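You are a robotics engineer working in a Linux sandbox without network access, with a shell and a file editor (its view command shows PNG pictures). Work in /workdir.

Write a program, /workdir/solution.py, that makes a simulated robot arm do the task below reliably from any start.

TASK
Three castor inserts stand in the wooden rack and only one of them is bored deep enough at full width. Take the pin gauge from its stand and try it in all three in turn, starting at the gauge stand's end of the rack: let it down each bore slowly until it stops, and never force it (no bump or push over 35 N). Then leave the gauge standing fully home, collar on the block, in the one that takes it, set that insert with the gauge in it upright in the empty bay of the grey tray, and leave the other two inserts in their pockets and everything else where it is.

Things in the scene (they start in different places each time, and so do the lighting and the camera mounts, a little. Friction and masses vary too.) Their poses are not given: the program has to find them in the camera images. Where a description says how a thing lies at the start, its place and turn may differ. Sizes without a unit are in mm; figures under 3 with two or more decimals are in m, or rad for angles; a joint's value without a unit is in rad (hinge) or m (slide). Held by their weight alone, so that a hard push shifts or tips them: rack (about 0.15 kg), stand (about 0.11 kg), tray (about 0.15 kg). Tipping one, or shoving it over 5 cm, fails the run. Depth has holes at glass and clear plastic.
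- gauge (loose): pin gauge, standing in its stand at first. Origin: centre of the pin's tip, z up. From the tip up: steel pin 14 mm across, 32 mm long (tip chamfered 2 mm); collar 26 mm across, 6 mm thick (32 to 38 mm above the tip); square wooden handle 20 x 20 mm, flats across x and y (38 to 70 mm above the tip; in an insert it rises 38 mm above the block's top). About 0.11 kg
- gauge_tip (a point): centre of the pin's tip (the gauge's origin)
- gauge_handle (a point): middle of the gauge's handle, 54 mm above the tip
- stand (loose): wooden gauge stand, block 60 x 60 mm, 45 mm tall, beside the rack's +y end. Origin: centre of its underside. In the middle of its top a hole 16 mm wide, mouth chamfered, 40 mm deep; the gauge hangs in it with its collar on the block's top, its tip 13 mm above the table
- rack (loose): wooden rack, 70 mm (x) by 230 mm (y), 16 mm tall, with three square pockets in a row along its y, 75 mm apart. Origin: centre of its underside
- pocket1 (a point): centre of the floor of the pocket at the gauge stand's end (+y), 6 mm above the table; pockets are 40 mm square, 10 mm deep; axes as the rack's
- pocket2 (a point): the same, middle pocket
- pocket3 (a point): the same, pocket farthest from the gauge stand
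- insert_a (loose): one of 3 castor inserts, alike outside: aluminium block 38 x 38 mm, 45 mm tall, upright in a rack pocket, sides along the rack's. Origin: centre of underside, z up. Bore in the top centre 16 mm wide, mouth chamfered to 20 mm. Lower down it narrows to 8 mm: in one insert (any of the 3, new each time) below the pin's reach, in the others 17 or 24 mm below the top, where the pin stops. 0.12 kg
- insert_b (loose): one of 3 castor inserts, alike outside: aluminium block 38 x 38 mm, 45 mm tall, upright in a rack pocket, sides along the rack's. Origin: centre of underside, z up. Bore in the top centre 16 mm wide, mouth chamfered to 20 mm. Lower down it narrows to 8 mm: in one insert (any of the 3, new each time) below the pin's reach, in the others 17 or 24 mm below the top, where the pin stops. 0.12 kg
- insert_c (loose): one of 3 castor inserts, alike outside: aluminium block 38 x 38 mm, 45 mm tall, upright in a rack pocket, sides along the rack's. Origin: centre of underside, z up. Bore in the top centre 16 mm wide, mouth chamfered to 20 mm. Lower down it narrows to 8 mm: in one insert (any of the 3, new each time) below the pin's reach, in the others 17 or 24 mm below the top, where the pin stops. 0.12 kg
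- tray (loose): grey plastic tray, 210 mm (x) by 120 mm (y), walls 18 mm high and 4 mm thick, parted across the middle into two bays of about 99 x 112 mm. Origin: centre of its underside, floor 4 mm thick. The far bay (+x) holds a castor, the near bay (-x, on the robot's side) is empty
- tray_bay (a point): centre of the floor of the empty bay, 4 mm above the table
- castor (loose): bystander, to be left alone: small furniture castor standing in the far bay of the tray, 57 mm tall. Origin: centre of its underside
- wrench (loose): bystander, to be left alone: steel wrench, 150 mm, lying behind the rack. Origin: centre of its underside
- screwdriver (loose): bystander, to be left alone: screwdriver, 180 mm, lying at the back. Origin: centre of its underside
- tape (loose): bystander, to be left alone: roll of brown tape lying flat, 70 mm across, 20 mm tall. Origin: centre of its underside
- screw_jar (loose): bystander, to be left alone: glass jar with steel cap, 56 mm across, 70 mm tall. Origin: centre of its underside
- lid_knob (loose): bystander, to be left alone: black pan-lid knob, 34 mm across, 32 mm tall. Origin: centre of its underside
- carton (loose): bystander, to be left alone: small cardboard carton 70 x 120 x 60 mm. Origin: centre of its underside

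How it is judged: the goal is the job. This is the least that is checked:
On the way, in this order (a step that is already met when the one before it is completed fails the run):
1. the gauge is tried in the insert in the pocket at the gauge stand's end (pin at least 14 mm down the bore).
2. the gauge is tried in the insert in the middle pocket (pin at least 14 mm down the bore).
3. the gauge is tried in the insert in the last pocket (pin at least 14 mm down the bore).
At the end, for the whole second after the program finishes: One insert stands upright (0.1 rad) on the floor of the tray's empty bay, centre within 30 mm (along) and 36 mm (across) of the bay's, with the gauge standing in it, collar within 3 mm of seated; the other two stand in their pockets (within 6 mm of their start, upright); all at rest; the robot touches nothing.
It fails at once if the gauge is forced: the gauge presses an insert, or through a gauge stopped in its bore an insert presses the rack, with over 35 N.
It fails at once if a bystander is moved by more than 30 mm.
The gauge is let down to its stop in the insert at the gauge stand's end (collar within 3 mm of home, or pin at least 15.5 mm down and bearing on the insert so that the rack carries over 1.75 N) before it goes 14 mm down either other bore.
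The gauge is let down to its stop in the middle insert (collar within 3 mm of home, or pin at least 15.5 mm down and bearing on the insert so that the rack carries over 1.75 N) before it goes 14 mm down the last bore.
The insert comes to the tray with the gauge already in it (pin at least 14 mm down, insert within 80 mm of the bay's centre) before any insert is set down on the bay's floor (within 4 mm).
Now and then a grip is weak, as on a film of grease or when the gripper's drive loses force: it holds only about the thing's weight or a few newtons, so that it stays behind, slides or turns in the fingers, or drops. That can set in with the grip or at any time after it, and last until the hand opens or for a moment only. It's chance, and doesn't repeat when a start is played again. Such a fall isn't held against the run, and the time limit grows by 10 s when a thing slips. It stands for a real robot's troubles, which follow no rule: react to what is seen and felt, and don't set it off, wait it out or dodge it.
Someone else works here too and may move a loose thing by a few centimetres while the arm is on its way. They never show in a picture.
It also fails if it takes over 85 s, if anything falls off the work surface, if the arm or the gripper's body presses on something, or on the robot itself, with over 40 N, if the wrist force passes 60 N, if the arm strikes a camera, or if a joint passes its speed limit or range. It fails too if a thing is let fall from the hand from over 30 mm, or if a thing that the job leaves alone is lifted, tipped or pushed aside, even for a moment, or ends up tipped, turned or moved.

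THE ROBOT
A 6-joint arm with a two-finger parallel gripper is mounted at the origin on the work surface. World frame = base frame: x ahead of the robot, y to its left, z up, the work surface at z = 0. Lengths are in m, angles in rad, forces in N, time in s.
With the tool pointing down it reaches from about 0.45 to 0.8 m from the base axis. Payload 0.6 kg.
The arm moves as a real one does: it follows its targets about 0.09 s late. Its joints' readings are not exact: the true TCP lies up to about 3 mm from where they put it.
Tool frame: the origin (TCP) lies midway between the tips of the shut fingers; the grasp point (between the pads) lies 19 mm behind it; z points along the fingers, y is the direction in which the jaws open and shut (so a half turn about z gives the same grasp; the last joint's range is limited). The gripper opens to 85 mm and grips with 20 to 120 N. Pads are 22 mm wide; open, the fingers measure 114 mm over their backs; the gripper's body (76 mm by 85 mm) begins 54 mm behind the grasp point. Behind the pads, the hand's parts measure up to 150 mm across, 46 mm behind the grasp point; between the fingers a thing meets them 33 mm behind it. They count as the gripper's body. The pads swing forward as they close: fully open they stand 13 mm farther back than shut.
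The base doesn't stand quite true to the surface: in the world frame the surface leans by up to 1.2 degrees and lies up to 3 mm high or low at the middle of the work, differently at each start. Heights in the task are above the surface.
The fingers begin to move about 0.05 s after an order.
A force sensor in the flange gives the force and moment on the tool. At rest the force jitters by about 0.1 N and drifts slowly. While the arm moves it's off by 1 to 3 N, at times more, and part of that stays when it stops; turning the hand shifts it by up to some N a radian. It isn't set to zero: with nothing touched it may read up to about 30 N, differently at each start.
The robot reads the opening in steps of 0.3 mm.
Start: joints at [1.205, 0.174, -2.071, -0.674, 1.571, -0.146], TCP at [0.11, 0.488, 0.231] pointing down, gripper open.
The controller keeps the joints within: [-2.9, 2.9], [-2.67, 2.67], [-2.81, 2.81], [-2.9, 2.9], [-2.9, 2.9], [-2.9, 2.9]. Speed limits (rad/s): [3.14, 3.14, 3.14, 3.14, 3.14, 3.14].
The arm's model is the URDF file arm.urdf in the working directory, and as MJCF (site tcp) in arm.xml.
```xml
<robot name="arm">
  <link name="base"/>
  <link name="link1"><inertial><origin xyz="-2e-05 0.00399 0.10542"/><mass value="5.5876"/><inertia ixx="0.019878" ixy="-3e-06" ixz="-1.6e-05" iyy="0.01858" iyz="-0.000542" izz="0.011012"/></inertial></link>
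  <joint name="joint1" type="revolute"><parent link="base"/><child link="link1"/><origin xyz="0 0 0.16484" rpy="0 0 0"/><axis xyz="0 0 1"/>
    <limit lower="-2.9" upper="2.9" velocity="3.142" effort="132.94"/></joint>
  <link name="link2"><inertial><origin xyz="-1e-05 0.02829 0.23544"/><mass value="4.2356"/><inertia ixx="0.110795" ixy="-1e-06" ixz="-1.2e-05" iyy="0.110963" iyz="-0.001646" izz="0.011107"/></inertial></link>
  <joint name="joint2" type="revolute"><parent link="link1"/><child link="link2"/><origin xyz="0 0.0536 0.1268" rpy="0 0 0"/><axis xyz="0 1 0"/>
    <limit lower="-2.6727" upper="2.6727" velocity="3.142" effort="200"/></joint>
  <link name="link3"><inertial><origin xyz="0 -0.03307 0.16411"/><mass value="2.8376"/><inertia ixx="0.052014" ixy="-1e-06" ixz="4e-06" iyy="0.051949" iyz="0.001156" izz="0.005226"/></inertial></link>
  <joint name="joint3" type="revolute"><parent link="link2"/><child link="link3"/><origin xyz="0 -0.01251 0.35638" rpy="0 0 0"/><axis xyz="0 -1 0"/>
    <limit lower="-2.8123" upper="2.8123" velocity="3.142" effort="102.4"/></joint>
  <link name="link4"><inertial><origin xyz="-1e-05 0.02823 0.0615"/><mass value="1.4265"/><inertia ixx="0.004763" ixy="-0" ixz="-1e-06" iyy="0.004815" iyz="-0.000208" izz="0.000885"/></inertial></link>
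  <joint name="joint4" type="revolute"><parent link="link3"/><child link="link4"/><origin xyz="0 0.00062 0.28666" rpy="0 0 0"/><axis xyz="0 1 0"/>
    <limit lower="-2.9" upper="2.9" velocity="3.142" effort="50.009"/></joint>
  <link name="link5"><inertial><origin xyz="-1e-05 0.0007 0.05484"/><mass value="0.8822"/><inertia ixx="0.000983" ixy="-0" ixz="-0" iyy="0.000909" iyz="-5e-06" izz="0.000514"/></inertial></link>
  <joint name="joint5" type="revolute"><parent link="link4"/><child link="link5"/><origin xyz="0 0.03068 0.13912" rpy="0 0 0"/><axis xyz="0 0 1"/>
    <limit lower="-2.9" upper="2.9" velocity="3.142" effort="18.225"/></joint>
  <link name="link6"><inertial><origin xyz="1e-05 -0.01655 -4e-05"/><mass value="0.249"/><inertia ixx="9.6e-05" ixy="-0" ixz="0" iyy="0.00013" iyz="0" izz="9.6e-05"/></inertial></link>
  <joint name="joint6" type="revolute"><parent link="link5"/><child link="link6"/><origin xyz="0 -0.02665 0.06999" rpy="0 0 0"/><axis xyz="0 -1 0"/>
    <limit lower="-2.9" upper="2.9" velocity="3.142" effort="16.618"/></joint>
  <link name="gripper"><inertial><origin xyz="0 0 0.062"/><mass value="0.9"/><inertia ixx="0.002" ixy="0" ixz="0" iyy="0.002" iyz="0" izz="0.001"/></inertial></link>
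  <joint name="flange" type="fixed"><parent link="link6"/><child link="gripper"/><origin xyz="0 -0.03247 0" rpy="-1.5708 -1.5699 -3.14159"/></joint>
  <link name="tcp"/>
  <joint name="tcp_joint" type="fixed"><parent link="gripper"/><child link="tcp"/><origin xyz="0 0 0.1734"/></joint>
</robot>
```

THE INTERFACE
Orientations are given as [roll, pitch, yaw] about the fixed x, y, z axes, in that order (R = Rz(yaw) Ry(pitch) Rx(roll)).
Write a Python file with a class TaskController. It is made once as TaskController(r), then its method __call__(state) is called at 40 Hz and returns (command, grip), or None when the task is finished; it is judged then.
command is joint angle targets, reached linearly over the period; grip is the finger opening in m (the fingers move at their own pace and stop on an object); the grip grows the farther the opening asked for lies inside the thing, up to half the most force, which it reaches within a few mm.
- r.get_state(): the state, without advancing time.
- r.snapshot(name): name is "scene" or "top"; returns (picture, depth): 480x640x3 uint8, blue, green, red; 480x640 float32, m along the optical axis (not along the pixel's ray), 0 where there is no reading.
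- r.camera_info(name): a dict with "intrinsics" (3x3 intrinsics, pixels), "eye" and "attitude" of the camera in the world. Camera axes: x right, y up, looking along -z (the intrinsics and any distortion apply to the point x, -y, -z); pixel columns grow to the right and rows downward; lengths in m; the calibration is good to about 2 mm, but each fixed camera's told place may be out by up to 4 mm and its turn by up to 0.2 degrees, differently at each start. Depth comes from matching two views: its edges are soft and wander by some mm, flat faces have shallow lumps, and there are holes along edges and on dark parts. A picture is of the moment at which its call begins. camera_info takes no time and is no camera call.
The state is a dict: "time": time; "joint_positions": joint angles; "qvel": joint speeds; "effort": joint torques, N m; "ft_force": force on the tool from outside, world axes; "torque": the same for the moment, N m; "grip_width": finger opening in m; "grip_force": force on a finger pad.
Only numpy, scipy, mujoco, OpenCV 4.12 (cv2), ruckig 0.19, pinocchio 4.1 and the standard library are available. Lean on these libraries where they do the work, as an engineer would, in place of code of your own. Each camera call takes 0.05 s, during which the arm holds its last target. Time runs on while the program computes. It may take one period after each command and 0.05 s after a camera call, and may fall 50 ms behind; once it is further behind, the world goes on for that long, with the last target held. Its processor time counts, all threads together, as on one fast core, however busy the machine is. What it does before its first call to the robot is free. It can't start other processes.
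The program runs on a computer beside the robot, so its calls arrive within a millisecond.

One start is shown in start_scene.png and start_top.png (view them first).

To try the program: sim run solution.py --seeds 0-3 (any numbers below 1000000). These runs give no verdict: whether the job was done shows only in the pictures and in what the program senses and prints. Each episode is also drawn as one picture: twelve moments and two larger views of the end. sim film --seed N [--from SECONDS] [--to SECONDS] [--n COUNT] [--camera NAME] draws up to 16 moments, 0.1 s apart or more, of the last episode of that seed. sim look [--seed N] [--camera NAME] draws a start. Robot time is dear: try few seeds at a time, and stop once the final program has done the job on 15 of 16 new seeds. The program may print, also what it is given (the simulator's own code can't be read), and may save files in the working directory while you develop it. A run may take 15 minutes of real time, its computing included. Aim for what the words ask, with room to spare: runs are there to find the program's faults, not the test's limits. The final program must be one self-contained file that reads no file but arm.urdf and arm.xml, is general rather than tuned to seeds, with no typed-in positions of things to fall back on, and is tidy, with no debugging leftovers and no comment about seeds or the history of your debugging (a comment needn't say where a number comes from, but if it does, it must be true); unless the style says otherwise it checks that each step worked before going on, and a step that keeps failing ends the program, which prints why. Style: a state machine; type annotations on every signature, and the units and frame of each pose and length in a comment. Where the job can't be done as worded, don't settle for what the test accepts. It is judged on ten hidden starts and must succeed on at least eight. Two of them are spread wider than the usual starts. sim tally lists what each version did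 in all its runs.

View /workdir/start_scene.png

View /workdir/start_top.png

```bash
cd /workdir; ls -la; cat arm.xml; sim --help; nproc; python -V
```

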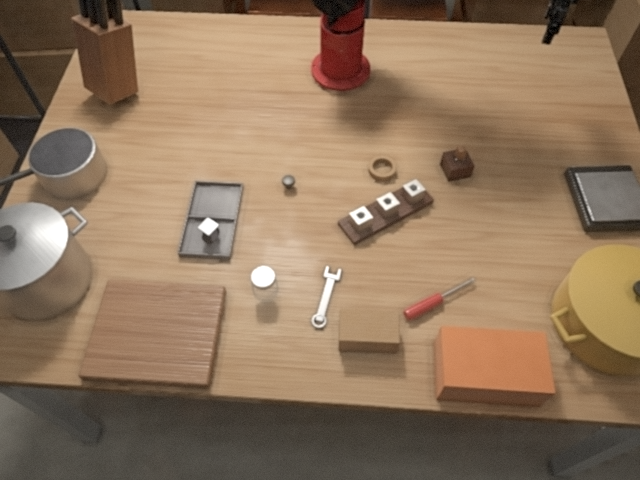

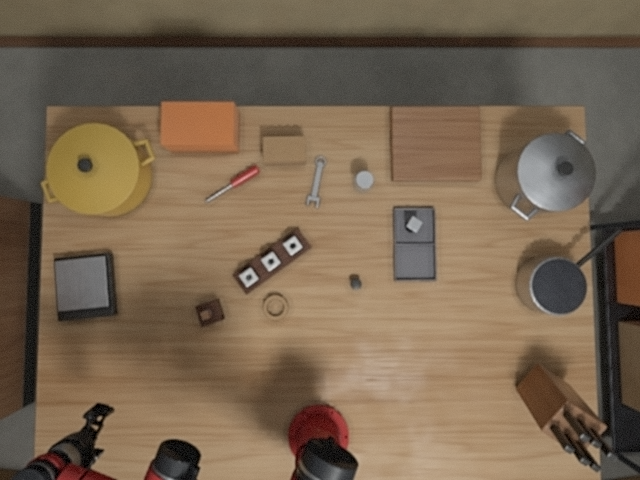

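```text
total 824
drwxr-xr-x  3 agent agent   4096 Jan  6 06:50 .
drwxr-xr-x 23 root  root    4096 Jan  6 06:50 ..
-rw-r--r--  1 agent agent   3061 Jan  1  1970 arm.urdf
-rw-r--r--  1 agent agent   2100 Jan  1  1970 arm.xml
drwxr-xr-x  2 agent agent   4096 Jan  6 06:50 pics
-rw-r--r--  1 agent agent 396420 Jan  1  1970 start_scene.png
-rw-r--r--  1 agent agent 422416 Jan  1  1970 start_top.png
<mujoco model="arm">
  <compiler angle="radian" eulerseq="XYZ"/>
  <worldbody>
    <body name="link1" pos="0 0 0.16484" euler="0 0 0">
      <joint name="joint1" axis="0 0 1" range="-2.9 2.9" armature="1.93"/>
      <inertial pos="-2e-05 0.00399 0.10542" mass="5.5876" fullinertia="0.019878 0.01858 0.011012 -3e-06 -1.6e-05 -0.000542"/>
      <body name="link2" pos="0 0.0536 0.1268" euler="0 0 0">
        <joint name="joint2" axis="0 1 0" range="-2.6727 2.6727" armature="3.21"/>
        <inertial pos="-1e-05 0.02829 0.23544" mass="4.2356" fullinertia="0.110795 0.110963 0.011107 -1e-06 -1.2e-05 -0.001646"/>
        <body name="link3" pos="0 -0.01251 0.35638" euler="0 0 0">
          <joint name="joint3" axis="0 -1 0" range="-2.8123 2.8123" armature="1.12"/>
          <inertial pos="0 -0.03307 0.16411" mass="2.8376" fullinertia="0.052014 0.051949 0.005226 -1e-06 4e-06 0.001156"/>
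          <body name="link4" pos="0 0.00062 0.28666" euler="0 0 0">
            <joint name="joint4" axis="0 1 0" range="-2.9 2.9" armature="0.336"/>
            <inertial pos="-1e-05 0.02823 0.0615" mass="1.4265" fullinertia="0.004763 0.004815 0.000885 -0 -1e-06 -0.000208"/>
            <body name="link5" pos="0 0.03068 0.13912" euler="0 0 0">
              <joint name="joint5" axis="0 0 1" range="-2.9 2.9" armature="0.106"/>
              <inertial pos="-1e-05 0.0007 0.05484" mass="0.8822" fullinertia="0.000983 0.000909 0.000514 -0 -0 -5e-06"/>
              <body name="link6" pos="0 -0.02665 0.06999" euler="0 0 0">
                <joint name="joint6" axis="0 -1 0" range="-2.9 2.9" armature="0.0956"/>
                <inertial pos="1e-05 -0.01655 -4e-05" mass="0.249" fullinertia="9.6e-05 0.00013 9.6e-05 -0 0 0"/>
                <body name="gripper" pos="0 -0.03247 0" euler="-1.5708 -1.5699 -3.14159">
                  <inertial pos="0 0 0.062" mass="0.9" diaginertia="0.002 0.002 0.001"/>
                  <site name="tcp" pos="0 0 0.1734"/>
                </body>
              </body>
            </body>
          </body>
        </body>
      </body>
    </body>
  </worldbody>
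</mujoco>usage: sim [-h] {run,look,film,tally} ...

positional arguments:
  {run,look,film,tally}

options:
  -h, --help            show this help message and exit
4
Python 3.13.15
```

```bash
cd /workdir; for c in run look film tally; do sim $c --help; done; ls pics; sim tally
```

```text
usage: sim run [-h] [--seeds SEEDS] [--film] program

positional arguments:
  program

options:
  -h, --help     show this help message and exit
  --seeds SEEDS
  --film
usage: sim look [-h] [--seed SEED] [--camera CAMERA]

options:
  -h, --help       show this help message and exit
  --seed SEED
  --camera CAMERA
usage: sim film [-h] [--seed SEED] [--from START] [--to STOP] [--n N]
                [--camera CAMERA]

options:
  -h, --help       show this help message and exit
  --seed SEED
  --from START
  --to STOP
  --n N
  --camera CAMERA
usage: sim tally [-h] [program]

positional arguments:
  program

options:
  -h, --help  show this help message and exit
no runs yet
```

```bash
cd /workdir; mkdir -p data; cat > cap.py <<'E'
import numpy as np, pickle, time, os, glob
class TaskController:
    def __init__(s, r):
        s.r=r
    def __call__(s, st):
        d={'st':st}
        for n in ('scene','top'):
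            d[n]=[s.r.snapshot(n) for _ in range(4)]
            d[n+'_info']=s.r.camera_info(n)
        k=len(glob.glob('data/cap*.pkl'))
        import hashlib
        h=hashlib.md5(str(d['top_info']).encode()).hexdigest()[:6]
        pickle.dump(d,open(f'data/cap_{h}.pkl','wb'))
        print(h,st,d['scene_info'],d['top_info'])
        return None
E
time sim run cap.py --seeds 0-1; ls data pics
```

```text
seed 0: ran (1.7 s)
  peaks (forces smoothed over 0.04 s; joint_speed as a share of its limit): {'wrist_N': 0.03, 'joint_speed': 0.0}
  printed:
    4189ce {'time': 0.0, 'joint_positions': array([ 1.20472271,  0.17372309, -2.0708908 , -0.66865473,  1.57081673,
           -0.14620667]), 'qvel': array([ 1.51088470e-03, -7.29644331e-04, -9.53066598e-04, -9.07242454e-04,
           -1.46710631e-03,  3.53013565e-05]), 'effort': array([-6.89736185e-02, -2.45898953e+01,  1.73755010e+01, -4.59223288e+00,
           -5.75419828e-03,  3.71702683e-03]), 'ft_force': array([ 2.5743004 ,  4.59156017, -7.66813788]), 'torque': array([ 0.12143121, -0.15428313, -0.05021547]), 'grip_force': 0.0, 'grip_width': 0.08524999999999999} {'intrinsics': array([[549.32205344,   0.        , 316.1035544 ],
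           [  0.        , 549.32205344, 236.628928  ],
           [  0.        ,   0.        ,   1.        ]]), 'eye': array([1.23063638, 0.03559155, 1.10884517]), 'attitude': array([ 0.54696858, -0.01565744,  1.65589594])} {'intrinsics': array([[433.65373098,   0.        , 318.28537396],
           [  0.        , 433.65373098, 227.07141603],
           [  0.        ,   0.        ,   1.        ]]), 'eye': array([ 0.51097968, -0.02816524,  1.25256147]), 'attitude': array([ 0.08242738,  0.00897216, -1.57672796])}
seed 1: ran (1.7 s)
  peaks (forces smoothed over 0.04 s; joint_speed as a share of its limit): {'wrist_N': 0.43, 'joint_speed': 0.0}
  printed:
    07f65d {'time': 0.0, 'joint_positions': array([ 1.2048592 ,  0.17950184, -2.08004583, -0.66846899,  1.57084824,
           -0.14619861]), 'qvel': array([ 0.00027322, -0.00384323,  0.00636674, -0.0052443 ,  0.00204018,
            0.00147956]), 'effort': array([-4.76479113e-01, -2.19888394e+01,  1.59781719e+01, -4.78230224e+00,
           -7.26600614e-03,  8.55847552e-03]), 'ft_force': array([ 0.58533771, -4.63126625, -1.98418617]), 'torque': array([-0.04048476,  0.02188883, -0.04137333]), 'grip_force': 0.0, 'grip_width': 0.08524999999999999} {'intrinsics': array([[549.32205344,   0.        , 316.1035544 ],
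           [  0.        , 549.32205344, 236.628928  ],
           [  0.        ,   0.        ,   1.        ]]), 'eye': array([1.24978698, 0.02710028, 1.05864059]), 'attitude': array([ 0.57764917, -0.00503981,  1.60758688])} {'intrinsics': array([[433.65373098,   0.        , 318.28537396],
           [  0.        , 433.65373098, 227.07141603],
           [  0.        ,   0.        ,   1.        ]]), 'eye': array([ 0.51661243, -0.00300697,  1.27412581]), 'attitude': array([ 7.54353130e-02, -5.53926089e-05, -1.59099885e+00])}
2 run
data:
cap_07f65d.pkl
cap_4189ce.pkl

pics:

real	0m14.587s
user	0m0.035s
sys	0m0.008s
```

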